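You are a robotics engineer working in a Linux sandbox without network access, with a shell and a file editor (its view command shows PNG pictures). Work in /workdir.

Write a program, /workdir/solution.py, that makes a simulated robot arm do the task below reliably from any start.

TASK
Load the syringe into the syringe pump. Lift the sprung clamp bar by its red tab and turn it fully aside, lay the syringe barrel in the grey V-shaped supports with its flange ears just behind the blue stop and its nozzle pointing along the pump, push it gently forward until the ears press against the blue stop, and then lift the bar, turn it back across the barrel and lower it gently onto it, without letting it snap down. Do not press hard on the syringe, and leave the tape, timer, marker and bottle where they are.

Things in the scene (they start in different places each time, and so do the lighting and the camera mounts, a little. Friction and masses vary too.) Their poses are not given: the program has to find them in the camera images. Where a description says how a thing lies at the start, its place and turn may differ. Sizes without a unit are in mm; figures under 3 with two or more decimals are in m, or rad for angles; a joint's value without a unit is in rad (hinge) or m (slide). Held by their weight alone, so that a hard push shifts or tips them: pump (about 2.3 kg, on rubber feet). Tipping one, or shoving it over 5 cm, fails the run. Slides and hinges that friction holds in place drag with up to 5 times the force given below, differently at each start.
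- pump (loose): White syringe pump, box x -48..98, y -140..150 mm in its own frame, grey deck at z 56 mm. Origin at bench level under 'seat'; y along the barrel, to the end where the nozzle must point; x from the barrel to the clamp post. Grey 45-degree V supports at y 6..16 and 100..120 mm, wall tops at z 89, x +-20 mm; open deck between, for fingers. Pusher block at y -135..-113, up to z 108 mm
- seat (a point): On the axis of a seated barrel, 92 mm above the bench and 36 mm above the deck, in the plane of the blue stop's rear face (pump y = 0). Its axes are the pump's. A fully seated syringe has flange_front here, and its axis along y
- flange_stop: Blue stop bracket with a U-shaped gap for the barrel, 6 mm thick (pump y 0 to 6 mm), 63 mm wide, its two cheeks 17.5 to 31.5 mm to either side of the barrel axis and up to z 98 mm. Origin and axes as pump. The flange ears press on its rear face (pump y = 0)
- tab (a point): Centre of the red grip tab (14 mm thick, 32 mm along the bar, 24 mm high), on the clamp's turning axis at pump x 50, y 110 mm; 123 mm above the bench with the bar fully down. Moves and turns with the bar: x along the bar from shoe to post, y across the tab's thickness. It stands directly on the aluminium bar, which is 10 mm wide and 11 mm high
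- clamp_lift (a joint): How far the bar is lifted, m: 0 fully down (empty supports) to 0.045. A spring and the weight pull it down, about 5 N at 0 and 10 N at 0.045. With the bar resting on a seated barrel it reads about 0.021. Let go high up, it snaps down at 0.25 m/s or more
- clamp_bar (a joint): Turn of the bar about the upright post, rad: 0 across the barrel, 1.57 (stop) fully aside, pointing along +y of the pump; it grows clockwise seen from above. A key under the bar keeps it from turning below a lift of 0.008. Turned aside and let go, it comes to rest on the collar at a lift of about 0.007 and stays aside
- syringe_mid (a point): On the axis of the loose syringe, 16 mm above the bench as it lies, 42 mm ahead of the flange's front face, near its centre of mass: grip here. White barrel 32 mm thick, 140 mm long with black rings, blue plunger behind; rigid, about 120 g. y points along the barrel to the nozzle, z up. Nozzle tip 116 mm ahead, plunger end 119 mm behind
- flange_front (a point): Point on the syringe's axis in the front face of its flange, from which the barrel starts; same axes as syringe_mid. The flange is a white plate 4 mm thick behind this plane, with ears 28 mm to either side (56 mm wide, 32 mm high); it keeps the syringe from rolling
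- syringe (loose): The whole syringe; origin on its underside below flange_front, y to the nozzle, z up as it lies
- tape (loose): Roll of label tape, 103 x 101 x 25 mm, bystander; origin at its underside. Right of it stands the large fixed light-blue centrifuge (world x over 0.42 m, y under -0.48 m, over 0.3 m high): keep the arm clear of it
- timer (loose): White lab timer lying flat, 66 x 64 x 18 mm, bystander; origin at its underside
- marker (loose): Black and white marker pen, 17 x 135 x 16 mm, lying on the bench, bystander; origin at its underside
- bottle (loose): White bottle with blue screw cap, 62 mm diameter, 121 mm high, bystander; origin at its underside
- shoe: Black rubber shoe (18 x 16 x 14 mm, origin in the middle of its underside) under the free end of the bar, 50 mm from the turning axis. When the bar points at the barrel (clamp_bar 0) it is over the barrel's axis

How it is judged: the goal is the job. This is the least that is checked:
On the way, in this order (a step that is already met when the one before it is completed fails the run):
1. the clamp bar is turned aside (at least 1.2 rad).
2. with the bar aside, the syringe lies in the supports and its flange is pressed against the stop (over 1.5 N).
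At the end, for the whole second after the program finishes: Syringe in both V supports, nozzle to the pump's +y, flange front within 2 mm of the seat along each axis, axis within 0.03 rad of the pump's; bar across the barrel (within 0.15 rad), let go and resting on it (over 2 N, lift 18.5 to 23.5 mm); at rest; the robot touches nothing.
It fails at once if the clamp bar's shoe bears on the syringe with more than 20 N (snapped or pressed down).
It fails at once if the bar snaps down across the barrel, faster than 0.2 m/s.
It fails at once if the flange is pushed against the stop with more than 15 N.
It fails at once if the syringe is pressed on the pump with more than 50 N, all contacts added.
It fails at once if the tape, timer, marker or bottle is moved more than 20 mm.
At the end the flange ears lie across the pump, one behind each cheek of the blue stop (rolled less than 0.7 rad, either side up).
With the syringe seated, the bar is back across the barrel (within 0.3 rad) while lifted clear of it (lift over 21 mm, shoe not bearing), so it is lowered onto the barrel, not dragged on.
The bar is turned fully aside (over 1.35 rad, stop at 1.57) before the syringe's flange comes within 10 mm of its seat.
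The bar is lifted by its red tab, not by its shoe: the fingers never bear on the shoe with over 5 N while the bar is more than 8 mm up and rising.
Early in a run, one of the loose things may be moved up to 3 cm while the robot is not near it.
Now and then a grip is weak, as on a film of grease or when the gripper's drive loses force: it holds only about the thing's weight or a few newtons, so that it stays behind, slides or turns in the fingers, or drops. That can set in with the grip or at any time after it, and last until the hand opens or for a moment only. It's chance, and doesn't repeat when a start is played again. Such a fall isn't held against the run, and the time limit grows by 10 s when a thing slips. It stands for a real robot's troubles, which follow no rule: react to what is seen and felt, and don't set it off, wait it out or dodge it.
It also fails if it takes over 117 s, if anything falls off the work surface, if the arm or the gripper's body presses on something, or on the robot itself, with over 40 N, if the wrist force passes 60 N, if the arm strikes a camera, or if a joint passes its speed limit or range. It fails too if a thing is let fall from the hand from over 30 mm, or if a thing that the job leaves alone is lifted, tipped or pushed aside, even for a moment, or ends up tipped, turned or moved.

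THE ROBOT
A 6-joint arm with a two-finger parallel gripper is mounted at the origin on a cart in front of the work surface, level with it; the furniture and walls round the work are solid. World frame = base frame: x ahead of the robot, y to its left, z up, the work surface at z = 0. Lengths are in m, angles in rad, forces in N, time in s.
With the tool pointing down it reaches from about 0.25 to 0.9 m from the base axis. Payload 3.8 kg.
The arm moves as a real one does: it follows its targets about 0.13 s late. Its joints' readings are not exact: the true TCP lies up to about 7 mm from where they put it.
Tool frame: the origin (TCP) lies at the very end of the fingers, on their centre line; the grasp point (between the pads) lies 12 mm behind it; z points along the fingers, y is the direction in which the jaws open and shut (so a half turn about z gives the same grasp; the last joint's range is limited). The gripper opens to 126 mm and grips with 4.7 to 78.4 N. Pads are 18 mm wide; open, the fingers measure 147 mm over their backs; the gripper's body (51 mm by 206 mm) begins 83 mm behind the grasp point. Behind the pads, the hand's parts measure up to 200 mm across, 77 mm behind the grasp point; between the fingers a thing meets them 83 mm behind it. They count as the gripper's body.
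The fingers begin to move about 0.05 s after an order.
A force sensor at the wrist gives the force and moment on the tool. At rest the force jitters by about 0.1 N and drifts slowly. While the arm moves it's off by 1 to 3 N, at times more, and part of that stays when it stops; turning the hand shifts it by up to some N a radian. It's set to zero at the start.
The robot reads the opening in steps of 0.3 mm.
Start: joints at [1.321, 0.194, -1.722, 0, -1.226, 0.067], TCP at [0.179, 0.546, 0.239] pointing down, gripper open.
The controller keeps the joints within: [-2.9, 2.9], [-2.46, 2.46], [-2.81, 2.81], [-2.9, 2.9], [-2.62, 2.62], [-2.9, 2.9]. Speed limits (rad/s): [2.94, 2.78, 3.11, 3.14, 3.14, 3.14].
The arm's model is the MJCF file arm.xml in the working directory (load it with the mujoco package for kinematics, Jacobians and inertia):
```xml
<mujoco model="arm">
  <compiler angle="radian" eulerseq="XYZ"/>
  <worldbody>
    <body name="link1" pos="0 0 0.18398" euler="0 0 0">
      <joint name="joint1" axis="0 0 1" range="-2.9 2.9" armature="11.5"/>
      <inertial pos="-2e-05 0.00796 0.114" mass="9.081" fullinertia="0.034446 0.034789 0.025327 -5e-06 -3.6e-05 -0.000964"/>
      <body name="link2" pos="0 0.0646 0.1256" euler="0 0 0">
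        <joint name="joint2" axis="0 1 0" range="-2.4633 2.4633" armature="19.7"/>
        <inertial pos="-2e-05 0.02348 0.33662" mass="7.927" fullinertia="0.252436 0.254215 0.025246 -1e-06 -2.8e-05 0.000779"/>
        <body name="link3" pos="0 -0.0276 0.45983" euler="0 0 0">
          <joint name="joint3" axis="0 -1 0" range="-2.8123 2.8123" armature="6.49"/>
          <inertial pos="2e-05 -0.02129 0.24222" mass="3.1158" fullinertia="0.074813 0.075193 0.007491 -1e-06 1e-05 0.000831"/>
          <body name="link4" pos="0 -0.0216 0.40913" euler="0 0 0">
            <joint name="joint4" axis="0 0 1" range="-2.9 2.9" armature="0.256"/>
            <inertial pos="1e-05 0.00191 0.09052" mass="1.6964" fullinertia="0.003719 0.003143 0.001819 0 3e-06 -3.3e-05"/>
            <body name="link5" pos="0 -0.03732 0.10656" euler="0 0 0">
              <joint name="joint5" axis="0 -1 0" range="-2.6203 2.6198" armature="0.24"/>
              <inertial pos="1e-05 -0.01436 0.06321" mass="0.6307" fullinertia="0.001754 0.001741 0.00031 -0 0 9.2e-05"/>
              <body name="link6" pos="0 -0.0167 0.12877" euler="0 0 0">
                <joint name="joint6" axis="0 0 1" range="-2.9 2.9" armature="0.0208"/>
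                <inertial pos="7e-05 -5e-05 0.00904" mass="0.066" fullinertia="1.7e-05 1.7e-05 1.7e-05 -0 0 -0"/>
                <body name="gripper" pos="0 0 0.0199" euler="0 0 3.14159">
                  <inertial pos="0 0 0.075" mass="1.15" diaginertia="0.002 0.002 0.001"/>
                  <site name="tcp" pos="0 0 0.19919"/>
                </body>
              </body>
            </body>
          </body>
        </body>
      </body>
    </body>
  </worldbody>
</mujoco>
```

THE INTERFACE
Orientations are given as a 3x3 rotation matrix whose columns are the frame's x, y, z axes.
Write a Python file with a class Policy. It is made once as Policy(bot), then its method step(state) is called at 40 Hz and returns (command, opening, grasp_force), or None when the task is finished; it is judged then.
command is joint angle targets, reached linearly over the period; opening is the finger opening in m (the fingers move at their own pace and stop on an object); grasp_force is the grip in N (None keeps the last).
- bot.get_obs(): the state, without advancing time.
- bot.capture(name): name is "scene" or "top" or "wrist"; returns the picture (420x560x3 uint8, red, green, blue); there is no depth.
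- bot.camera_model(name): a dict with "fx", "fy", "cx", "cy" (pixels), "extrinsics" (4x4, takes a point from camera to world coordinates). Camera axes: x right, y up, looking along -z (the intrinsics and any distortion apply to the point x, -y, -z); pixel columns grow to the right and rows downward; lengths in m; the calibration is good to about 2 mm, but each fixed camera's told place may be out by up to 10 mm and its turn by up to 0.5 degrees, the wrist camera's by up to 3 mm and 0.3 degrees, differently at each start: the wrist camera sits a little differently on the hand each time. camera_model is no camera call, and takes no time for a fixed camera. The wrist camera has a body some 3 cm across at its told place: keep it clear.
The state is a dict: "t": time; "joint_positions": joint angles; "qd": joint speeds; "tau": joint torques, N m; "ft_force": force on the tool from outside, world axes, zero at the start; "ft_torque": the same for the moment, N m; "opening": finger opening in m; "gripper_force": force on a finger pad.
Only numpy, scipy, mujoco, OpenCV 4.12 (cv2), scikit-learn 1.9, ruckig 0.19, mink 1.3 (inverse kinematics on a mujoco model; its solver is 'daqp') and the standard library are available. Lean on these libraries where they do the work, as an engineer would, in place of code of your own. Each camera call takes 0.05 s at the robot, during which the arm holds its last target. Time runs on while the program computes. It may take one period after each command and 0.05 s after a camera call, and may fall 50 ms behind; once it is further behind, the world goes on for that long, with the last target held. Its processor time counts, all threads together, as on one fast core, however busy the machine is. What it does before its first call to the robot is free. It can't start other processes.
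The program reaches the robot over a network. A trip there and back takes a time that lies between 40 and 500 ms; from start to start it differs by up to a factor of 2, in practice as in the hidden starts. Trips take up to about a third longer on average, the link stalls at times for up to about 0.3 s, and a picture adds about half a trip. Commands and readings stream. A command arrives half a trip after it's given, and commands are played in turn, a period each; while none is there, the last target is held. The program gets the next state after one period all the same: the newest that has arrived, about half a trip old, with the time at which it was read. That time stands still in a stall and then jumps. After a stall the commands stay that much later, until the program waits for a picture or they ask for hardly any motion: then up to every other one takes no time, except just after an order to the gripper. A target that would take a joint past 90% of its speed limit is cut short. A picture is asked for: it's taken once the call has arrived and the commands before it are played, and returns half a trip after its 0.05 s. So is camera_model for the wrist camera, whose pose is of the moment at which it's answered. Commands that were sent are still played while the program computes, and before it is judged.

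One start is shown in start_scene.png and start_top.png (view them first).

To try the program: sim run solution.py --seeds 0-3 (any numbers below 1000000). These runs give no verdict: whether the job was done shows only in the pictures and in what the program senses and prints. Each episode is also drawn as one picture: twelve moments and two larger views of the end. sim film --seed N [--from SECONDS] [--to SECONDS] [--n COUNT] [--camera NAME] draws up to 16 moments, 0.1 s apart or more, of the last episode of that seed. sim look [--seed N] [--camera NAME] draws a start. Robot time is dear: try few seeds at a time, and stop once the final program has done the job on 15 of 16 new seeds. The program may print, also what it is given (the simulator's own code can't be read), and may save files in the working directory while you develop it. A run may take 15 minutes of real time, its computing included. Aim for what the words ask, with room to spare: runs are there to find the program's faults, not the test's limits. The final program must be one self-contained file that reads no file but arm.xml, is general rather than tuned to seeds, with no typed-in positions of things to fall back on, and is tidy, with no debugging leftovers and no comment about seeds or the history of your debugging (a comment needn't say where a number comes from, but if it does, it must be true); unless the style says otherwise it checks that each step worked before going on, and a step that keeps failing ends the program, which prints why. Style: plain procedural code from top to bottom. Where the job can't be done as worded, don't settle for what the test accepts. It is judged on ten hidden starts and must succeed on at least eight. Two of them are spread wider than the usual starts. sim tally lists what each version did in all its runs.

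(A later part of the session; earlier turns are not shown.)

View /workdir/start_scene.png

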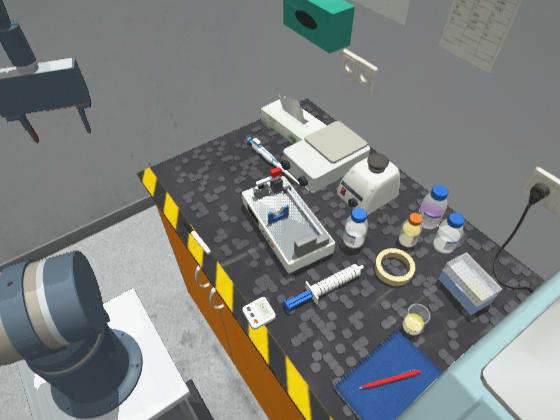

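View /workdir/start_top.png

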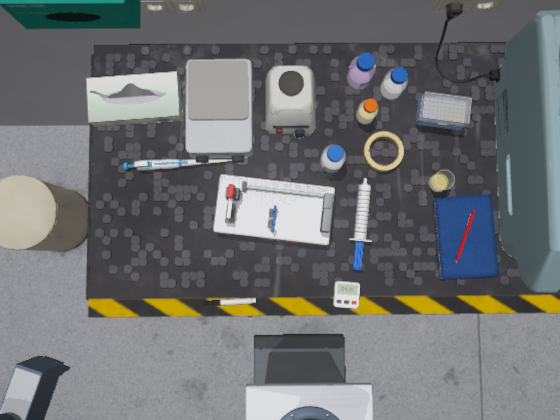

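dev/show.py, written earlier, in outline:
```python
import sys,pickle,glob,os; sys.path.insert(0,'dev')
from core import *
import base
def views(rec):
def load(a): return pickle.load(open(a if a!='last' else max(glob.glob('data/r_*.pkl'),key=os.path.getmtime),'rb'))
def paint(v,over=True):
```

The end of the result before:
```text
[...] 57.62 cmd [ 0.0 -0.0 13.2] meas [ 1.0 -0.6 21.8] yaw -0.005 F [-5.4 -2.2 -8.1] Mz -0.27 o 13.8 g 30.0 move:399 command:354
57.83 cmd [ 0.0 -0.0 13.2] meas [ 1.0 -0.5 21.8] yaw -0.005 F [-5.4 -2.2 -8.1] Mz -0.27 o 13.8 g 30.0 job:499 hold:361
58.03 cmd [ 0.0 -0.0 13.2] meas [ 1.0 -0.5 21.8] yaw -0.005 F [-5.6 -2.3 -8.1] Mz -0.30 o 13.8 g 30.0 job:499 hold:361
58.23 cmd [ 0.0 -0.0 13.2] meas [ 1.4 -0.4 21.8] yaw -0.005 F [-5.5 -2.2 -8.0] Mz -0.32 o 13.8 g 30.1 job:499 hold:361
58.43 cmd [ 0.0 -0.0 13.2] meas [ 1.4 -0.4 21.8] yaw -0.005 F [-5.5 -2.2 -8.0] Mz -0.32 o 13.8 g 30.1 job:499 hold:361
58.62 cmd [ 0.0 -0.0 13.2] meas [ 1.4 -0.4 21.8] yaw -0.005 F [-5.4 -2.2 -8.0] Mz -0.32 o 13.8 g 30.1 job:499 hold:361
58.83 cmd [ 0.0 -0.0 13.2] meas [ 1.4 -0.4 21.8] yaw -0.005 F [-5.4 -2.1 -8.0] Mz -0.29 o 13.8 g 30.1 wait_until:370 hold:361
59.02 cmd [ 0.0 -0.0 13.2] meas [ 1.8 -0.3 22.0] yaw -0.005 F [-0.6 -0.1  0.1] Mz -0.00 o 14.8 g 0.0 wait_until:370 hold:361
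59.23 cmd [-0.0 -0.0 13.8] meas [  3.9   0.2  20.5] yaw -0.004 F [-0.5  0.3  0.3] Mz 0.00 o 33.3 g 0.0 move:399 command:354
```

```bash
cd /workdir; cat > dev/tj.py <<'E'
import sys; sys.path.insert(0,'dev')
from show import *
np.set_printoptions(precision=1,suppress=True,linewidth=220,floatmode='fixed',sign=' ')
rec=load(sys.argv[1]); t0,t1,k=float(sys.argv[2]),float(sys.argv[3]),int(sys.argv[4])
L=[l for l in rec['log'] if t0<=l[2]['t']<=t1]; m=base.model; d=mujoco.MjData(m); o=L[0][1][0]
def f(a): return ' '.join('%6.1f'%x for x in a)
for i in range(0,len(L)-k,k):
    n,c,s=L[i]; d.qpos[:]=s['joint_positions']; mujoco.mj_forward(m,d)
    tau=np.mean([l[2]['tau'] for l in L[i:i+k]],0)-d.qfrc_bias
    print('%.2f'%s['t'],'cmd',f((c[0]-o)[:5]*1e3),'| q',f((s['joint_positions']-o)[:5]*1e3),'| tau-g',f(tau[:5]),'| F',f(s['ft_force']))
print(d.qfrc_bias,d.qpos)
E
python dev/tj.py last 55 60 4; python dev/tj.py last 7.5 15.2 6;  python dev/tj.py last 40.9 45.5 6; python dev/tj.py last 35.2 37.8 3
```

```text
55.00 cmd    0.0    0.0    0.0    0.0    0.0 | q   -1.4    0.1   -0.3    0.1   -2.2 | tau-g  -13.1  -35.1   16.9    1.7   -1.0 | F   -2.1   -6.0   -8.3
55.11 cmd    0.0    0.0    0.0    0.0    0.0 | q   -1.4    0.0   -0.3    0.1   -2.1 | tau-g  -13.1  -35.1   16.9    1.7   -1.0 | F   -2.1   -6.0   -8.5
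55.21 cmd    0.0    0.0    0.0    0.0    0.0 | q   -1.4    0.0   -0.3    0.0   -2.2 | tau-g  -13.1  -35.1   16.9    1.7   -1.0 | F   -2.3   -6.0   -8.5
55.30 cmd    0.0    0.0    0.0    0.0    0.0 | q   -1.4    0.0   -0.3    0.1   -2.2 | tau-g  -13.1  -35.1   16.9    1.7   -1.0 | F   -2.1   -5.9   -8.5
55.40 cmd   -0.0    0.2   -0.1    0.0    0.3 | q   -1.4    0.0   -0.3    0.1   -2.2 | tau-g  -13.1  -35.1   16.9    1.7   -1.0 | F   -2.1   -5.9   -8.5
55.50 cmd   -0.0    2.0   -1.6    0.0    3.6 | q   -1.4    0.1   -0.3    0.1   -2.2 | tau-g  -13.1  -35.1   16.9    1.7   -1.0 | F   -2.3   -5.8   -8.4
55.60 cmd   -0.0    4.1   -3.1    0.0    7.2 | q   -1.4    0.0   -0.3    0.1   -2.2 | tau-g  -13.1  -35.1   16.9    1.7   -1.0 | F   -2.0   -6.0   -8.6
55.70 cmd   -0.0    5.1   -3.9    0.0    9.0 | q   -1.4    0.0   -0.3    0.1   -2.2 | tau-g  -13.1  -32.7   16.2    1.7   -0.8 | F   -2.1   -5.9   -8.5
55.80 cmd   -0.0    5.3   -4.0    0.0    9.2 | q   -1.4    0.0   -0.3    0.1   -2.2 | tau-g  -13.1  -22.4   13.3    1.7    0.5 | F   -2.3   -5.9   -8.3
55.90 cmd   -0.0    5.5   -4.1    0.0    9.6 | q   -1.4    0.0   -0.3    0.1   -2.2 | tau-g  -13.1  -10.7    9.6    1.7    2.5 | F   -2.1   -5.8   -8.5
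56.00 cmd   -0.0    5.7   -4.3    0.0    9.9 | q   -1.4    0.0   -0.3    0.1   -2.2 | tau-g  -13.1   -5.0    7.6    1.7    3.9 | F   -2.1   -6.0   -8.4
56.10 cmd   -0.0    5.9   -4.4    0.0   10.3 | q   -1.4    0.0   -0.3    0.1   -2.2 | tau-g  -13.1   -4.1    7.0    1.7    4.4 | F   -2.2   -6.0   -8.5
56.20 cmd   -0.0    6.1   -4.6    0.0   10.7 | q   -1.4    0.0   -0.3    0.1   -1.7 | tau-g  -13.1   -3.0    6.6    1.7    4.1 | F   -3.3   -6.0   -8.1
56.31 cmd   -0.0    6.3   -4.7    0.0   11.0 | q   -1.4    0.0   -0.3    0.1   -1.0 | tau-g  -13.1   -1.7    6.2    1.7    4.3 | F   -3.8   -4.1   -8.2
56.41 cmd   -0.0    6.5   -4.9    0.0   11.4 | q   -1.4    0.0   -0.4    0.1   -1.0 | tau-g  -13.1   -0.6    5.9    1.7    4.5 | F   -3.7   -4.2   -8.1
56.50 cmd   -0.0    6.7   -5.0    0.0   11.7 | q   -1.4    0.0   -0.3    0.1   -1.0 | tau-g  -13.1    0.7    5.5    1.7    4.8 | F   -3.8   -4.3   -8.3
56.61 cmd   -0.0    6.9   -5.2    0.0   12.1 | q   -1.4    0.1   -0.4    0.1   -1.0 | tau-g  -13.1    1.9    5.1    1.7    4.6 | F   -3.6   -4.3   -8.1
56.70 cmd   -0.0    7.1   -5.3    0.0   12.5 | q   -1.3    0.0   -0.3    0.2    0.2 | tau-g  -13.1    3.1    4.7    1.7    4.3 | F   -4.1   -3.2   -8.4
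56.81 cmd   -0.0    7.3   -5.5    0.0   12.8 | q   -1.3    0.0   -0.4    0.2    0.4 | tau-g  -13.1    4.3    4.3    1.7    4.5 | F   -4.5   -3.2   -7.9
56.91 cmd   -0.0    7.5   -5.6    0.0   13.2 | q   -1.3    0.1   -0.3    0.2    0.4 | tau-g  -13.1    5.6    3.9    1.7    4.7 | F   -4.5   -3.4   -8.2
57.01 cmd   -0.0    7.8   -5.8    0.0   13.5 | q   -1.3    0.0   -0.4    0.1    0.5 | tau-g  -13.1    6.8    3.6    1.7    5.0 | F   -4.6   -3.4   -8.1
57.10 cmd   -0.0    8.0   -5.9    0.0   13.9 | q   -1.3    0.0   -0.4    0.2    0.6 | tau-g  -13.1    8.0    3.2    1.7    4.4 | F   -5.2   -3.6   -8.0
57.21 cmd   -0.0    8.2   -6.1    0.0   14.3 | q   -1.3    0.0   -0.4    0.2    1.8 | tau-g  -13.1    9.2    2.8    1.7    4.5 | F   -4.9   -3.2   -8.1
57.30 cmd   -0.0    8.4   -6.2    0.0   14.6 | q   -1.3    0.0   -0.4    0.2    1.8 | tau-g  -13.1   10.5    2.4    1.7    4.8 | F   -4.8   -3.2   -8.1
57.40 cmd   -0.0    8.6   -6.4    0.0   15.0 | q   -1.3    0.0   -0.4    0.2    1.9 | tau-g  -13.1   11.6    2.1    1.7    5.0 | F   -4.8   -3.2   -8.3
57.51 cmd   -0.0    8.8   -6.5    0.0   15.3 | q   -1.3    0.0   -0.4    0.2    1.9 | tau-g  -13.1   12.9    1.7    1.7    5.0 | F   -4.7   -3.2   -8.2
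57.60 cmd   -0.0    9.0   -6.7    0.0   15.7 | q   -1.3    0.0   -0.4    0.2    2.8 | tau-g  -13.1   14.1    1.3    1.7    4.5 | F   -4.8   -3.2   -8.6
57.70 cmd   -0.0    9.1   -6.8    0.0   15.9 | q   -1.3    0.0   -0.4    0.2    3.2 | tau-g  -13.1   15.3    0.9    1.7    4.8 | F   -5.1   -3.2   -8.1
57.80 cmd   -0.0    9.1   -6.8    0.0   15.9 | q   -1.3    0.0   -0.4    0.2    3.3 | tau-g  -13.1   16.6    0.6    1.7    5.0 | F   -4.9   -3.1   -8.1
57.90 cmd   -0.0    9.1   -6.8    0.0   15.9 | q   -1.3    0.0   -0.4    0.2    3.3 | tau-g  -13.1   17.7    0.2    1.7    5.2 | F   -4.9   -3.0   -8.1
58.01 cmd   -0.0    9.1   -6.8    0.0   15.9 | q   -1.3    0.0   -0.4    0.2    3.3 | tau-g  -13.1   18.3    0.0    1.7    5.1 | F   -4.9   -3.2   -8.1
58.10 cmd   -0.0    9.1   -6.8    0.0   15.9 | q   -1.3    0.0   -0.4    0.2    4.1 | tau-g  -13.1   18.2   -0.0    1.7    4.6 | F   -4.9   -3.5   -8.2
58.20 cmd   -0.0    9.1   -6.8    0.0   15.9 | q   -1.3    0.0   -0.4    0.2    4.5 | tau-g  -13.1   18.2   -0.0    1.7    4.6 | F   -4.9   -3.2   -8.1
58.30 cmd   -0.0    9.1   -6.8    0.0   15.9 | q   -1.3    0.0   -0.4    0.2    4.5 | tau-g  -13.1   18.2   -0.0    1.7    4.6 | F   -4.8   -3.2   -7.9
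58.40 cmd   -0.0    9.1   -6.8    0.0   15.9 | q   -1.3    0.0   -0.4    0.2    4.5 | tau-g  -13.1   18.2   -0.0    1.7    4.6 | F   -5.1   -3.2   -8.1
58.50 cmd   -0.0    9.1   -6.8    0.0   15.9 | q   -1.3    0.0   -0.4    0.2    4.5 | tau-g  -13.1   18.2   -0.0    1.7    4.6 | F   -4.9   -3.1   -8.0
58.60 cmd   -0.0    9.1   -6.8    0.0   15.9 | q   -1.3    0.0   -0.4    0.2    4.5 | tau-g  -13.1   18.2   -0.0    1.7    4.6 | F   -5.0   -3.1   -7.8
58.71 cmd   -0.0    9.1   -6.8    0.0   15.9 | q   -1.4    0.0   -0.4    0.2    4.5 | tau-g  -13.1   18.2   -0.0    1.7    4.6 | F   -5.0   -3.1   -8.1
58.81 cmd   -0.0    9.1   -6.8    0.0   15.9 | q   -1.4    0.1   -0.4    0.2    4.5 | tau-g  -13.1   18.2   -0.0    1.7    4.6 | F   -4.9   -3.3   -7.9
58.91 cmd   -0.0    9.1   -6.8    0.0   15.9 | q   -1.3    0.0   -0.4    0.2    4.5 | tau-g  -13.1   18.2   -0.0    1.7    4.6 | F   -4.9   -3.1   -8.0
59.01 cmd   -0.0    9.1   -6.8    0.0   15.9 | q   -1.3    0.0   -0.4    0.2    4.6 | tau-g  -12.7   22.6   -1.5    1.7    3.4 | F   -5.1   -2.8   -8.2
59.10 cmd   -0.0    9.1   -6.8    0.0   15.9 | q   -1.3   -0.1    0.0    0.2    9.6 | tau-g  -10.7   33.5   -7.9    1.6    2.7 | F   -1.0   -0.6   -0.1
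59.20 cmd   -0.0    8.9   -6.6    0.0   15.6 | q   -1.3    1.6    0.1    0.2   11.8 | tau-g   -8.7   30.2  -12.4    1.6    2.7 | F   -0.2   -0.1    0.0
59.30 cmd   -0.0    4.4   -3.4    0.0    7.8 | q   -1.3    4.7   -1.2    0.2   13.3 | tau-g   -6.6   26.4  -10.6    1.5    2.7 | F   -0.4    0.1    0.2
59.40 cmd    0.0   -8.6    6.9   -0.0  -15.4 | q   -1.3    7.1   -3.9    0.2   14.2 | tau-g   -4.6   25.8   -9.4    1.5    2.8 | F   -0.5    0.1    0.3
59.51 cmd    0.0  -23.8   20.4   -0.0  -44.2 | q   -1.3    8.4   -5.5    0.2   14.8 | tau-g   -2.4   24.2   -9.2    1.4    2.5 | F    0.1    0.1    0.3
59.60 cmd    0.0  -33.8   30.4   -0.0  -64.2 | q   -1.3    8.6   -5.8    0.2   14.9 | tau-g   -0.5   -5.1   -1.9    1.4   -0.8 | F    0.1    0.2    0.2
59.71 cmd    0.0  -36.1   32.8   -0.0  -68.9 | q   -1.3    8.4   -5.8    0.2   12.2 | tau-g    1.6  -58.1   18.7    1.3   -3.5 | F    0.8    1.0   -0.2
59.80 cmd   -0.2  -36.4   32.4   -0.0  -68.9 | q   -1.3    1.8   -1.9    0.2  -10.7 | tau-g    3.7  -50.1   19.4    1.3   -2.9 | F   -1.3   -0.3   -1.8
[  0.0 -43.4  22.1  -0.8  -0.0   0.0] [ 0.4  0.4 -1.7  0.0 -1.1  0.3]
7.63 cmd    0.0    0.0    0.0    0.0    0.0 | q   -0.1    1.0   -0.2   -0.2    0.2 | tau-g   16.0    5.9   -8.4   -0.6    2.8 | F    1.4   -9.7    1.7
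7.78 cmd    0.0   -4.5    2.7   -0.0   -7.2 | q   -0.1    1.0   -0.2   -0.2    0.2 | tau-g   16.0    5.9   -8.4   -0.6    2.8 | F    1.3  -10.0    1.6
7.93 cmd    0.0   -9.4    5.8   -0.0  -15.2 | q   -0.1    1.0   -0.2   -0.2    0.2 | tau-g   16.0   -2.0   -6.7   -0.6    2.0 | F    1.5   -9.8    1.7
8.07 cmd    0.0  -14.3    9.0   -0.0  -23.3 | q   -0.1    1.0   -0.2   -0.2    0.2 | tau-g   16.0  -27.7   -0.3   -0.6   -1.4 | F    1.4   -9.9    1.7
8.22 cmd    0.0  -18.3   11.7   -0.0  -30.1 | q   -0.1    0.6   -0.3   -0.1   -0.8 | tau-g   16.0  -36.0    7.6   -0.6   -4.2 | F    2.8   -5.4   -5.9
8.38 cmd    0.0  -18.4   11.8   -0.0  -30.2 | q   -0.0   -3.3   -0.1    0.1   -5.4 | tau-g   16.0  -33.0   11.2   -0.6   -4.9 | F    4.6    0.7   -6.1
8.53 cmd    0.0  -18.4   11.8   -0.0  -30.2 | q    0.0   -8.3    2.4    0.1  -13.3 | tau-g   16.0  -32.3   10.6   -0.6   -4.8 | F    3.9    1.7   -7.5
8.68 cmd    0.0  -18.4   11.8   -0.0  -30.2 | q   -0.0  -12.5    6.0    0.1  -21.8 | tau-g   16.0  -32.4   11.2   -0.7   -4.1 | F    3.2    1.2   -7.9
8.83 cmd    0.0  -18.4   11.8   -0.0  -30.2 | q    0.0  -15.7    8.8    0.1  -27.7 | tau-g   15.9  -32.4   12.8   -0.7   -3.2 | F    1.0    0.0   -7.4
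8.97 cmd    0.0  -18.4   11.8   -0.0  -30.2 | q    0.0  -17.3    9.8    0.1  -29.9 | tau-g   15.9  -33.2   14.1   -0.7   -2.6 | F   -0.9   -0.7   -7.6
9.12 cmd    0.0  -18.4   11.8   -0.0  -30.2 | q    0.0  -17.9   10.4    0.1  -31.0 | tau-g   15.9  -33.9   15.0   -0.8   -2.1 | F   -2.2   -1.4   -7.5
9.28 cmd    0.0  -18.4   11.8   -0.0  -30.2 | q    0.0  -18.2   10.9    0.1  -31.7 | tau-g   15.9  -34.2   15.7   -0.8   -1.8 | F   -2.8   -1.8   -7.5
9.43 cmd    0.0  -18.4   11.8   -0.0  -30.2 | q   -0.0  -18.3   11.2    0.1  -32.1 | tau-g   15.9  -34.3   16.1   -0.9   -1.6 | F   -3.5   -2.2   -7.5
10.00 cmd   -0.1  -18.1   12.2   -0.0  -30.3 | q    0.0  -18.4   11.7    0.1  -32.8 | tau-g   15.8  -34.6   16.7   -1.0   -1.3 | F   -4.5   -2.7   -7.5
10.15 cmd   -0.4  -16.5   14.4   -0.0  -30.9 | q   -0.0  -18.4   11.7    0.1  -32.9 | tau-g   15.8  -34.6   16.7   -1.1   -1.3 | F   -4.6   -2.8   -7.4
10.31 cmd   -0.4  -16.5   14.4   -0.0  -30.9 | q   -0.0  -18.4   11.8    0.1  -32.9 | tau-g   14.9  -28.9   17.8   -1.1   -1.2 | F   -4.8   -2.8   -7.5
10.46 cmd   -0.4  -16.5   14.4   -0.0  -30.9 | q    0.0  -18.4   13.1    0.1  -33.6 | tau-g   14.2  -23.5   16.5   -1.1   -1.1 | F   -4.6   -3.0   -7.5
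10.60 cmd   -0.4  -16.5   14.4   -0.0  -30.9 | q   -0.0  -18.4   14.3    0.1  -34.0 | tau-g   14.2  -23.5   16.8   -1.1   -1.1 | F   -4.8   -3.1   -7.5
10.75 cmd   -0.4  -16.5   14.4   -0.0  -30.9 | q    0.0  -18.4   14.3    0.1  -34.0 | tau-g   14.3  -23.6   16.8   -1.1   -1.1 | F   -4.7   -2.9   -7.4
10.90 cmd   -0.4  -16.5   14.4   -0.0  -30.9 | q   -0.0  -18.4   14.3    0.1  -34.0 | tau-g   14.2  -23.6   16.9   -1.1   -1.1 | F   -4.8   -3.0   -7.4
11.06 cmd   -0.4  -16.5   14.4   -0.0  -30.9 | q   -0.0  -18.4   14.3    0.1  -34.0 | tau-g   14.2  -23.6   16.9   -1.1   -1.1 | F   -4.8   -3.0   -7.5
11.20 cmd   -0.4  -16.5   14.4   -0.0  -30.9 | q    0.0  -18.4   14.3    0.1  -34.0 | tau-g   14.2  -23.6   16.9   -1.1   -1.1 | F   -4.7   -3.0   -7.5
11.36 cmd   -0.4  -16.5   14.4   -0.0  -30.9 | q    0.0  -18.4   14.3    0.1  -34.0 | tau-g   14.2  -23.6   16.8   -1.1   -1.1 | F   -4.8   -3.0   -7.3
11.50 cmd   -0.4  -16.5   14.4   -0.0  -30.9 | q   -0.0  -18.4   14.3    0.1  -34.0 | tau-g   14.3  -23.6   16.8   -1.1   -1.1 | F   -4.8   -3.0   -7.5
11.65 cmd   -0.4  -16.6   14.4   -0.0  -30.9 | q   -0.0  -18.4   14.3    0.1  -34.0 | tau-g   14.3  -23.6   16.9   -1.1   -1.1 | F   -4.7   -3.0   -7.5
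11.80 cmd    0.2  -19.2   10.7   -0.0  -29.9 | q    0.0  -18.4   14.3    0.1  -34.0 | tau-g   14.2  -23.6   16.9   -1.1   -1.1 | F   -4.8   -3.1   -7.5
11.95 cmd    0.4  -20.3    9.2   -0.0  -29.5 | q   -0.0  -18.4   14.3    0.1  -34.0 | tau-g   14.8  -27.4   14.9   -1.1   -1.0 | F   -4.9   -3.1   -7.5
12.11 cmd    0.4  -20.3    9.2   -0.0  -29.5 | q    0.0  -18.4   14.3    0.1  -34.0 | tau-g   16.9  -38.4    7.0   -1.1   -0.5 | F   -4.9   -3.2   -7.5
12.26 cmd    0.4  -20.3    9.2   -0.0  -29.5 | q    0.0  -19.4   14.3    0.1  -34.0 | tau-g   17.4  -33.5    3.9   -1.1   -0.2 | F   -4.7   -2.6   -7.5
12.41 cmd    0.4  -20.3    9.2   -0.0  -29.5 | q   -0.0  -20.3   14.3    0.1  -34.0 | tau-g   17.4  -34.3    3.7   -1.1   -0.2 | F   -5.1   -3.3   -7.3
12.55 cmd    0.4  -20.3    9.2   -0.0  -29.5 | q   -0.0  -20.3   14.3    0.1  -34.0 | tau-g   17.3  -34.3    3.7   -1.1   -0.1 | F   -5.0   -3.2   -7.4
12.70 cmd    0.4  -20.3    9.2   -0.0  -29.5 | q    0.0  -20.3   14.2    0.1  -34.0 | tau-g   17.3  -34.3    3.7   -1.1   -0.1 | F   -5.1   -3.2   -7.3
12.85 cmd    0.4  -20.3    9.2   -0.0  -29.5 | q   -0.0  -20.3   14.3    0.1  -34.0 | tau-g   17.3  -34.3    3.7   -1.1   -0.1 | F   -4.9   -3.1   -7.2
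13.01 cmd    0.4  -20.3    9.2   -0.0  -29.5 | q    0.0  -20.3   14.3    0.1  -34.0 | tau-g   17.3  -34.3    3.7   -1.1   -0.2 | F   -5.1   -3.3   -7.4
13.15 cmd    0.4  -20.3    9.2   -0.0  -29.5 | q   -0.0  -20.3   14.3    0.1  -34.1 | tau-g   17.3  -34.3    3.7   -1.1   -0.2 | F   -5.2   -3.3   -7.4
13.30 cmd    0.4  -20.3    9.2   -0.0  -29.5 | q   -0.0  -20.3   14.3    0.1  -34.0 | tau-g   17.3  -34.3    3.7   -1.1   -0.1 | F   -5.2   -3.1   -7.3
13.45 cmd    0.3  -20.0    9.6   -0.0  -29.6 | q   -0.0  -20.3   14.3    0.1  -34.0 | tau-g   17.3  -34.3    3.7   -1.1   -0.1 | F   -5.0   -3.4   -7.4
13.60 cmd    0.0  -18.4   11.8   -0.0  -30.2 | q    0.0  -20.3   14.3    0.1  -34.0 | tau-g   17.3  -34.3    3.7   -1.1   -0.1 | F   -5.0   -3.2   -7.3
13.75 cmd    0.0  -18.4   11.8   -0.0  -30.2 | q    0.0  -20.3   14.3    0.1  -34.0 | tau-g   16.5  -29.1    6.4   -1.1   -0.3 | F   -5.1   -3.3   -7.3
13.91 cmd    0.0  -18.4   11.8   -0.0  -30.2 | q    0.0  -20.3   14.3    0.1  -34.0 | tau-g   15.7  -23.2   10.0   -1.1   -0.6 | F   -5.0   -3.3   -7.4
14.05 cmd    0.0  -18.4   11.8   -0.0  -30.2 | q   -0.0  -20.3   14.3    0.1  -34.0 | tau-g   15.8  -23.2   10.3   -1.1   -0.6 | F   -5.0   -3.1   -7.4
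14.21 cmd    0.0  -18.4   11.8   -0.0  -30.2 | q   -0.0  -20.3   14.3    0.1  -34.1 | tau-g   15.8  -23.3   10.3   -1.1   -0.6 | F   -5.1   -3.2   -7.3
14.35 cmd    0.0  -18.4   11.8   -0.0  -30.2 | q    0.0  -20.3   14.3    0.1  -34.0 | tau-g   15.8  -23.3   10.3   -1.1   -0.6 | F   -5.0   -3.3   -7.4
14.51 cmd    0.0  -18.4   11.8   -0.0  -30.2 | q    0.0  -20.3   14.3    0.1  -34.1 | tau-g   15.8  -23.3   10.3   -1.1   -0.6 | F   -5.0   -3.1   -7.4
14.65 cmd    0.0  -18.4   11.8   -0.0  -30.2 | q    0.0  -20.3   14.3    0.1  -34.0 | tau-g   15.8  -23.3   10.3   -1.1   -0.6 | F   -5.1   -3.4   -7.3
14.80 cmd    0.0  -18.4   11.8   -0.0  -30.2 | q    0.0  -20.3   14.3    0.1  -34.0 | tau-g   15.8  -23.3   10.3   -1.1   -0.6 | F   -5.1   -3.1   -7.5
14.96 cmd    0.0  -18.4   11.8   -0.0  -30.2 | q   -0.0  -20.3   14.3    0.1  -34.1 | tau-g   15.8  -23.3   10.3   -1.1   -0.6 | F   -5.0   -3.2   -7.5
[  0.0 -43.5  22.0  -0.8   0.0  -0.0] [ 0.4  0.4 -1.7  0.0 -1.1  0.3]
40.91 cmd    0.0    0.0    0.0    0.0    0.0 | q   -0.0   -1.2    0.4    0.1   -1.6 | tau-g  -15.7   31.7  -11.3   -3.6    4.4 | F   -5.1    0.3   10.4
41.07 cmd    0.0    0.0    0.0    0.0    0.0 | q   -0.0   -1.2    0.4    0.1   -1.6 | tau-g  -15.7   31.7  -11.3   -3.6    4.3 | F   -5.1    0.3   10.3
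41.21 cmd    0.7    0.1    0.1    0.0   -0.0 | q   -0.1   -1.2    0.4    0.1   -1.6 | tau-g  -15.7   31.7  -11.3   -3.6    4.4 | F   -5.2    0.2   10.2
41.37 cmd    1.5    0.1    0.2    0.0   -0.1 | q   -0.0   -1.2    0.4    0.1   -1.6 | tau-g  -15.2   31.8  -11.3   -3.6    4.4 | F   -5.1    0.2   10.5
41.51 cmd    2.3    0.2    0.3    0.0   -0.1 | q   -0.0   -1.2    0.4    0.0   -1.6 | tau-g  -12.2   32.2  -11.1   -3.6    4.3 | F   -5.1    0.4   10.2
41.66 cmd    3.1    0.3    0.4    0.0   -0.1 | q   -0.0   -1.2    0.4    0.1   -1.6 | tau-g   -9.0   32.6  -10.8   -3.6    4.3 | F   -5.2    0.4   10.1
41.82 cmd    3.9    0.4    0.5    0.0   -0.1 | q   -0.0   -1.2    0.4    0.0   -1.6 | tau-g   -5.9   33.0  -10.6   -3.6    4.3 | F   -5.2    0.4   10.3
41.96 cmd    4.7    0.4    0.6    0.0   -0.2 | q   -0.1   -1.2    0.4    0.0   -1.6 | tau-g   -2.8   33.5  -10.3   -3.6    4.3 | F   -5.1    0.3   10.3
42.11 cmd    5.4    0.5    0.7    0.0   -0.2 | q   -0.1   -1.2    0.4    0.0   -1.6 | tau-g    0.4   33.9  -10.1   -3.6    4.3 | F   -5.2    0.4   10.4
42.26 cmd    6.2    0.6    0.8    0.0   -0.2 | q   -0.0   -1.2    0.4    0.1   -1.6 | tau-g    3.4   34.3   -9.8   -3.6    4.3 | F   -5.1    0.2   10.4
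42.41 cmd    7.0    0.7    0.9    0.0   -0.3 | q   -0.0   -1.2    0.4    0.0   -1.6 | tau-g    6.5   34.8   -9.6   -3.6    4.2 | F   -5.0    0.1    9.8
42.56 cmd    7.8    0.7    1.0    0.0   -0.3 | q   -0.1   -1.2    0.4    0.1   -1.5 | tau-g    9.6   35.2   -9.3   -3.6    4.2 | F   -5.0   -0.1    9.6
42.71 cmd    8.6    0.8    1.1    0.0   -0.3 | q   -0.0   -1.2    0.4    0.0   -1.5 | tau-g   12.7   35.7   -9.0   -3.6    4.2 | F   -4.7   -0.3    9.2
42.86 cmd    9.4    0.9    1.2    0.0   -0.3 | q   -0.0   -1.2    0.4    0.0   -1.6 | tau-g   15.8   36.2   -8.8   -3.6    4.2 | F   -4.7   -0.5    9.1
43.01 cmd   10.2    1.0    1.4    0.0   -0.4 | q   -0.1   -1.2    0.4    0.0   -1.6 | tau-g   18.9   36.6   -8.5   -3.6    4.2 | F   -4.7   -0.7    8.7
43.16 cmd   11.0    1.1    1.5    0.0   -0.4 | q   -0.1   -1.2    0.4    0.0   -1.6 | tau-g   18.9   37.1   -8.2   -3.6    4.1 | F   -4.5   -0.9    8.5
43.32 cmd   11.8    1.1    1.6    0.0   -0.4 | q    0.9   -1.2    0.4   -0.0   -1.5 | tau-g   17.9   33.3   -7.9   -3.4    4.0 | F   -2.7   -2.5    6.9
43.46 cmd   12.6    1.2    1.7    0.0   -0.5 | q    1.8   -0.4    0.4   -0.7   -1.1 | tau-g   18.2   31.3   -7.6   -2.7    3.9 | F   -2.9   -2.1    9.2
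43.62 cmd   13.4    1.3    1.8    0.0   -0.5 | q    2.5   -0.1    0.5   -1.4   -1.1 | tau-g   18.7   31.9   -7.4   -2.5    3.8 | F   -1.3   -3.2    8.9
43.77 cmd   14.1    1.4    1.9    0.0   -0.5 | q    3.2   -0.1    0.5   -1.5   -1.0 | tau-g   18.7   32.2   -7.1   -2.5    3.8 | F   -0.7   -3.3    9.0
43.91 cmd   14.9    1.5    2.0   -0.0   -0.6 | q    3.9   -0.0    0.4   -1.5   -0.8 | tau-g   18.6   31.9   -6.8   -2.4    3.6 | F   -1.5   -3.6    9.1
44.06 cmd   15.7    1.6    2.2   -0.0   -0.6 | q    4.7    0.1    0.5   -1.6   -0.7 | tau-g   18.7   32.1   -6.5   -2.4    3.5 | F   -0.6   -3.7    9.1
44.22 cmd   16.5    1.6    2.3   -0.0   -0.6 | q    5.5    0.1    0.5   -1.6   -0.6 | tau-g   18.7   32.3   -6.2   -2.4    3.5 | F    0.1   -3.4    9.2
44.36 cmd   17.3    1.7    2.4   -0.0   -0.7 | q    6.3    0.2    0.5   -1.5   -0.3 | tau-g   18.7   32.1   -5.9   -2.4    3.3 | F   -0.9   -3.5    8.9
44.51 cmd   18.1    1.8    2.5    0.0   -0.7 | q    7.1    0.3    0.5   -1.6   -0.3 | tau-g   18.8   32.3   -5.6   -2.4    3.3 | F    0.1   -3.2    9.0
44.67 cmd   18.9    1.9    2.6    0.0   -0.7 | q    7.9    0.3    0.6   -1.6   -0.2 | tau-g   18.8   32.4   -5.3   -2.4    3.1 | F    0.9   -3.2    8.8
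44.81 cmd   19.0    1.9    2.7    0.0   -0.7 | q    8.6    0.4    0.5   -1.6    0.1 | tau-g   18.8   32.3   -5.0   -2.4    3.0 | F    0.2   -3.1    8.4
44.96 cmd   19.0    1.9    2.7    0.0   -0.7 | q    9.4    0.5    0.6   -1.6    0.2 | tau-g   18.6   32.4   -4.8   -2.5    2.9 | F    0.9   -3.3    8.8
45.11 cmd   19.0    1.9    2.7    0.0   -0.7 | q   10.1    0.6    0.6   -1.6    0.2 | tau-g   18.5   32.3   -4.7   -2.4    2.9 | F    1.7   -2.9    8.5
45.26 cmd   19.0    1.9    2.7    0.0   -0.7 | q   10.2    0.6    0.6   -1.6    0.2 | tau-g   18.6   32.4   -4.7   -2.4    2.9 | F    1.9   -3.2    8.7
[  0.0 -39.4  20.0  -0.7   0.0  -0.0] [ 0.3  0.4 -1.9 -0.0 -0.9  1.7]
35.23 cmd    0.0    0.0    0.0    0.0    0.0 | q    0.1   -0.5   -0.6    0.1   -0.8 | tau-g   16.1   26.3   11.4   -3.2   -2.1 | F   -0.7    0.9   -0.8
35.31 cmd   -3.9    6.0    2.7   -0.0    3.3 | q    0.2   -0.5   -0.6    0.1   -0.8 | tau-g   16.1   26.3   11.7   -3.2   -2.0 | F   -0.7    0.8   -0.8
35.38 cmd  -15.9   24.3   11.3   -0.0   13.0 | q    0.2   -0.5   -0.6    0.1   -0.8 | tau-g   16.2   26.3   12.0   -3.2   -1.9 | F   -0.8    0.8   -0.8
35.46 cmd  -34.6   54.2   26.0   -0.0   28.1 | q    0.3   -0.4   -0.6    0.1   -0.8 | tau-g   16.2   26.4   12.4   -3.2   -1.8 | F   -0.7    0.8   -0.8
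35.53 cmd  -54.7   87.9   43.8   -0.0   44.0 | q    0.3   -0.4   -0.6    0.1   -0.8 | tau-g   13.6   29.4   12.4   -3.2   -1.5 | F   -0.7    0.6   -0.9
35.61 cmd  -71.4  117.0   60.2   -0.0   56.8 | q    0.3   -0.0   -0.1    0.1   -0.8 | tau-g   -1.4   42.5   12.8   -3.3   -0.4 | F   -0.9    0.6   -0.6
35.68 cmd  -80.7  133.8   70.0   -0.0   63.8 | q    0.3    3.1    2.1    0.1   -0.8 | tau-g  -33.8   68.1   15.9   -3.3    3.1 | F   -1.1    0.9    0.2
35.77 cmd  -83.3  138.5   72.9   -0.0   65.7 | q   -5.3   16.5    8.9    0.1    5.1 | tau-g  -40.7   79.3   18.1   -3.3    3.3 | F   -2.8    2.1    0.8
35.83 cmd  -83.4  138.8   73.0    0.0   65.8 | q  -18.3   38.0   19.6    0.1   17.9 | tau-g  -29.4   60.5   15.7   -3.3    3.0 | F   -1.4    2.1   -0.5
35.92 cmd  -83.4  140.3   72.1    0.0   68.3 | q  -39.8   73.7   37.7    0.1   34.0 | tau-g  -16.7   27.8   11.1   -3.3    2.8 | F   -1.4    1.2    0.4
35.98 cmd  -83.4  144.6   69.6    0.0   75.0 | q  -56.4  102.5   52.7    0.1   45.7 | tau-g   -7.9   -2.5    6.2   -3.3    2.6 | F   -0.6    0.6   -0.4
36.07 cmd  -83.4  149.2   67.0    0.0   82.2 | q  -71.7  129.4   66.9    0.1   56.1 | tau-g   -4.8  -17.4    3.9   -3.3    2.5 | F    0.4    0.9   -2.3
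36.13 cmd  -83.4  153.9   64.5    0.0   89.4 | q  -78.3  139.6   72.1    0.1   60.7 | tau-g   -7.9   -3.7    6.6   -3.3    2.6 | F    0.1    0.3   -2.0
36.22 cmd  -83.4  158.6   62.1    0.0   96.6 | q  -81.2  141.4   73.1    0.1   63.2 | tau-g  -13.3    7.0    6.2   -3.4    2.9 | F   -1.0    0.9   -0.8
36.28 cmd  -83.4  163.4   59.7    0.0  103.7 | q  -81.6  141.5   73.1    0.1   66.0 | tau-g  -16.1   25.6    0.1   -3.4    3.0 | F   -1.1    1.2   -1.0
36.37 cmd  -83.4  168.2   57.3    0.0  110.9 | q  -81.6  141.6   73.2    0.1   72.3 | tau-g  -16.8   39.4   -8.4   -3.4    2.9 | F   -0.8    0.3   -0.2
36.43 cmd  -83.4  173.1   55.0    0.0  118.1 | q  -81.9  143.7   73.1    0.1   78.5 | tau-g  -16.7   37.4  -14.1   -3.4    2.8 | F   -0.6    0.2   -0.6
36.51 cmd  -83.4  178.1   52.8    0.0  125.2 | q  -82.2  148.5   71.5    0.1   85.8 | tau-g  -16.4   31.9  -12.9   -3.4    2.8 | F   -0.5    0.7   -0.7
36.58 cmd  -83.4  182.3   51.0    0.0  131.3 | q  -82.6  154.4   67.3    0.0   93.0 | tau-g  -16.1   28.2   -9.9   -3.4    2.9 | F   -1.2    0.6   -0.8
36.66 cmd  -83.4  183.3   50.5    0.0  132.8 | q  -83.0  160.4   62.8    0.0  100.2 | tau-g  -16.0   27.1   -8.8   -3.4    2.9 | F   -1.3    0.6   -0.8
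36.73 cmd  -83.4  183.3   50.5    0.0  132.8 | q  -83.2  165.9   59.3    0.1  107.4 | tau-g  -16.0   27.6   -9.2   -3.4    2.9 | F   -0.9    1.0   -1.0
36.82 cmd  -83.4  183.3   50.5    0.0  132.8 | q  -83.3  171.5   56.3    0.1  115.6 | tau-g  -16.1   28.4   -9.9   -3.5    2.9 | F   -1.2    0.7   -1.7
36.89 cmd  -83.4  183.3   50.5    0.0  132.8 | q  -83.4  176.4   54.1    0.1  122.7 | tau-g  -16.1   25.9   -9.7   -3.5    2.8 | F   -1.4    0.5   -0.9
36.97 cmd  -83.4  183.3   50.5    0.0  132.8 | q  -83.4  180.8   52.0    0.1  128.6 | tau-g  -16.1   19.8   -8.5   -3.5    2.6 | F   -1.0    1.2   -0.6
37.04 cmd  -83.4  183.3   50.5    0.0  132.8 | q  -83.5  183.4   50.9    0.1  131.7 | tau-g  -15.9   21.6   -9.4   -3.5    2.7 | F   -0.4    0.4    2.6
37.12 cmd  -83.4  183.3   50.5    0.0  132.8 | q  -83.5  183.6   51.0    0.1  131.9 | tau-g  -16.0   23.6   -9.9   -3.5    3.1 | F   -1.3    1.1    6.6
37.18 cmd  -83.4  183.3   50.5    0.0  132.8 | q  -83.5  183.6   51.0    0.1  131.9 | tau-g  -16.0   23.4  -10.0   -3.5    3.3 | F   -1.2    1.2    6.7
37.26 cmd  -83.4  183.3   50.5    0.0  132.8 | q  -83.5  183.6   51.0    0.1  131.9 | tau-g  -16.0   23.3  -10.0   -3.5    3.3 | F   -1.3    1.1    6.6
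37.33 cmd  -83.4  183.3   50.5    0.0  132.8 | q  -83.5  183.6   51.0    0.1  131.9 | tau-g  -16.0   23.3  -10.0   -3.5    3.3 | F   -1.1    1.0    6.6
37.41 cmd  -83.4  183.6   50.4    0.0  133.1 | q  -83.5  183.6   51.0    0.1  131.9 | tau-g  -16.0   23.3  -10.0   -3.5    3.3 | F   -1.0    1.0    6.7
37.49 cmd  -83.4  183.9   50.3    0.0  133.5 | q  -83.5  183.6   51.0    0.1  131.9 | tau-g  -16.0   23.3  -10.0   -3.5    3.3 | F   -1.1    1.0    6.6
37.57 cmd  -83.4  184.2   50.2    0.0  134.0 | q  -83.5  183.6   51.0    0.1  131.9 | tau-g  -16.0   23.3  -10.0   -3.5    3.3 | F   -1.1    1.0    6.5
37.63 cmd  -83.4  184.5   50.1    0.0  134.4 | q  -83.5  183.7   50.9    0.0  132.1 | tau-g  -16.0   23.3  -10.1   -3.5    3.1 | F   -0.9    0.2    4.5
37.71 cmd  -83.4  184.8   49.9    0.0  134.8 | q  -83.5  183.7   50.9    0.1  132.2 | tau-g  -15.9   23.8  -10.5   -3.5    3.3 | F   -2.1   -0.3    4.2
[  0.0 -39.1  20.2  -0.8  -0.0  -0.0] [ 0.3  0.3 -1.9  0.0 -0.9  1.7]
```

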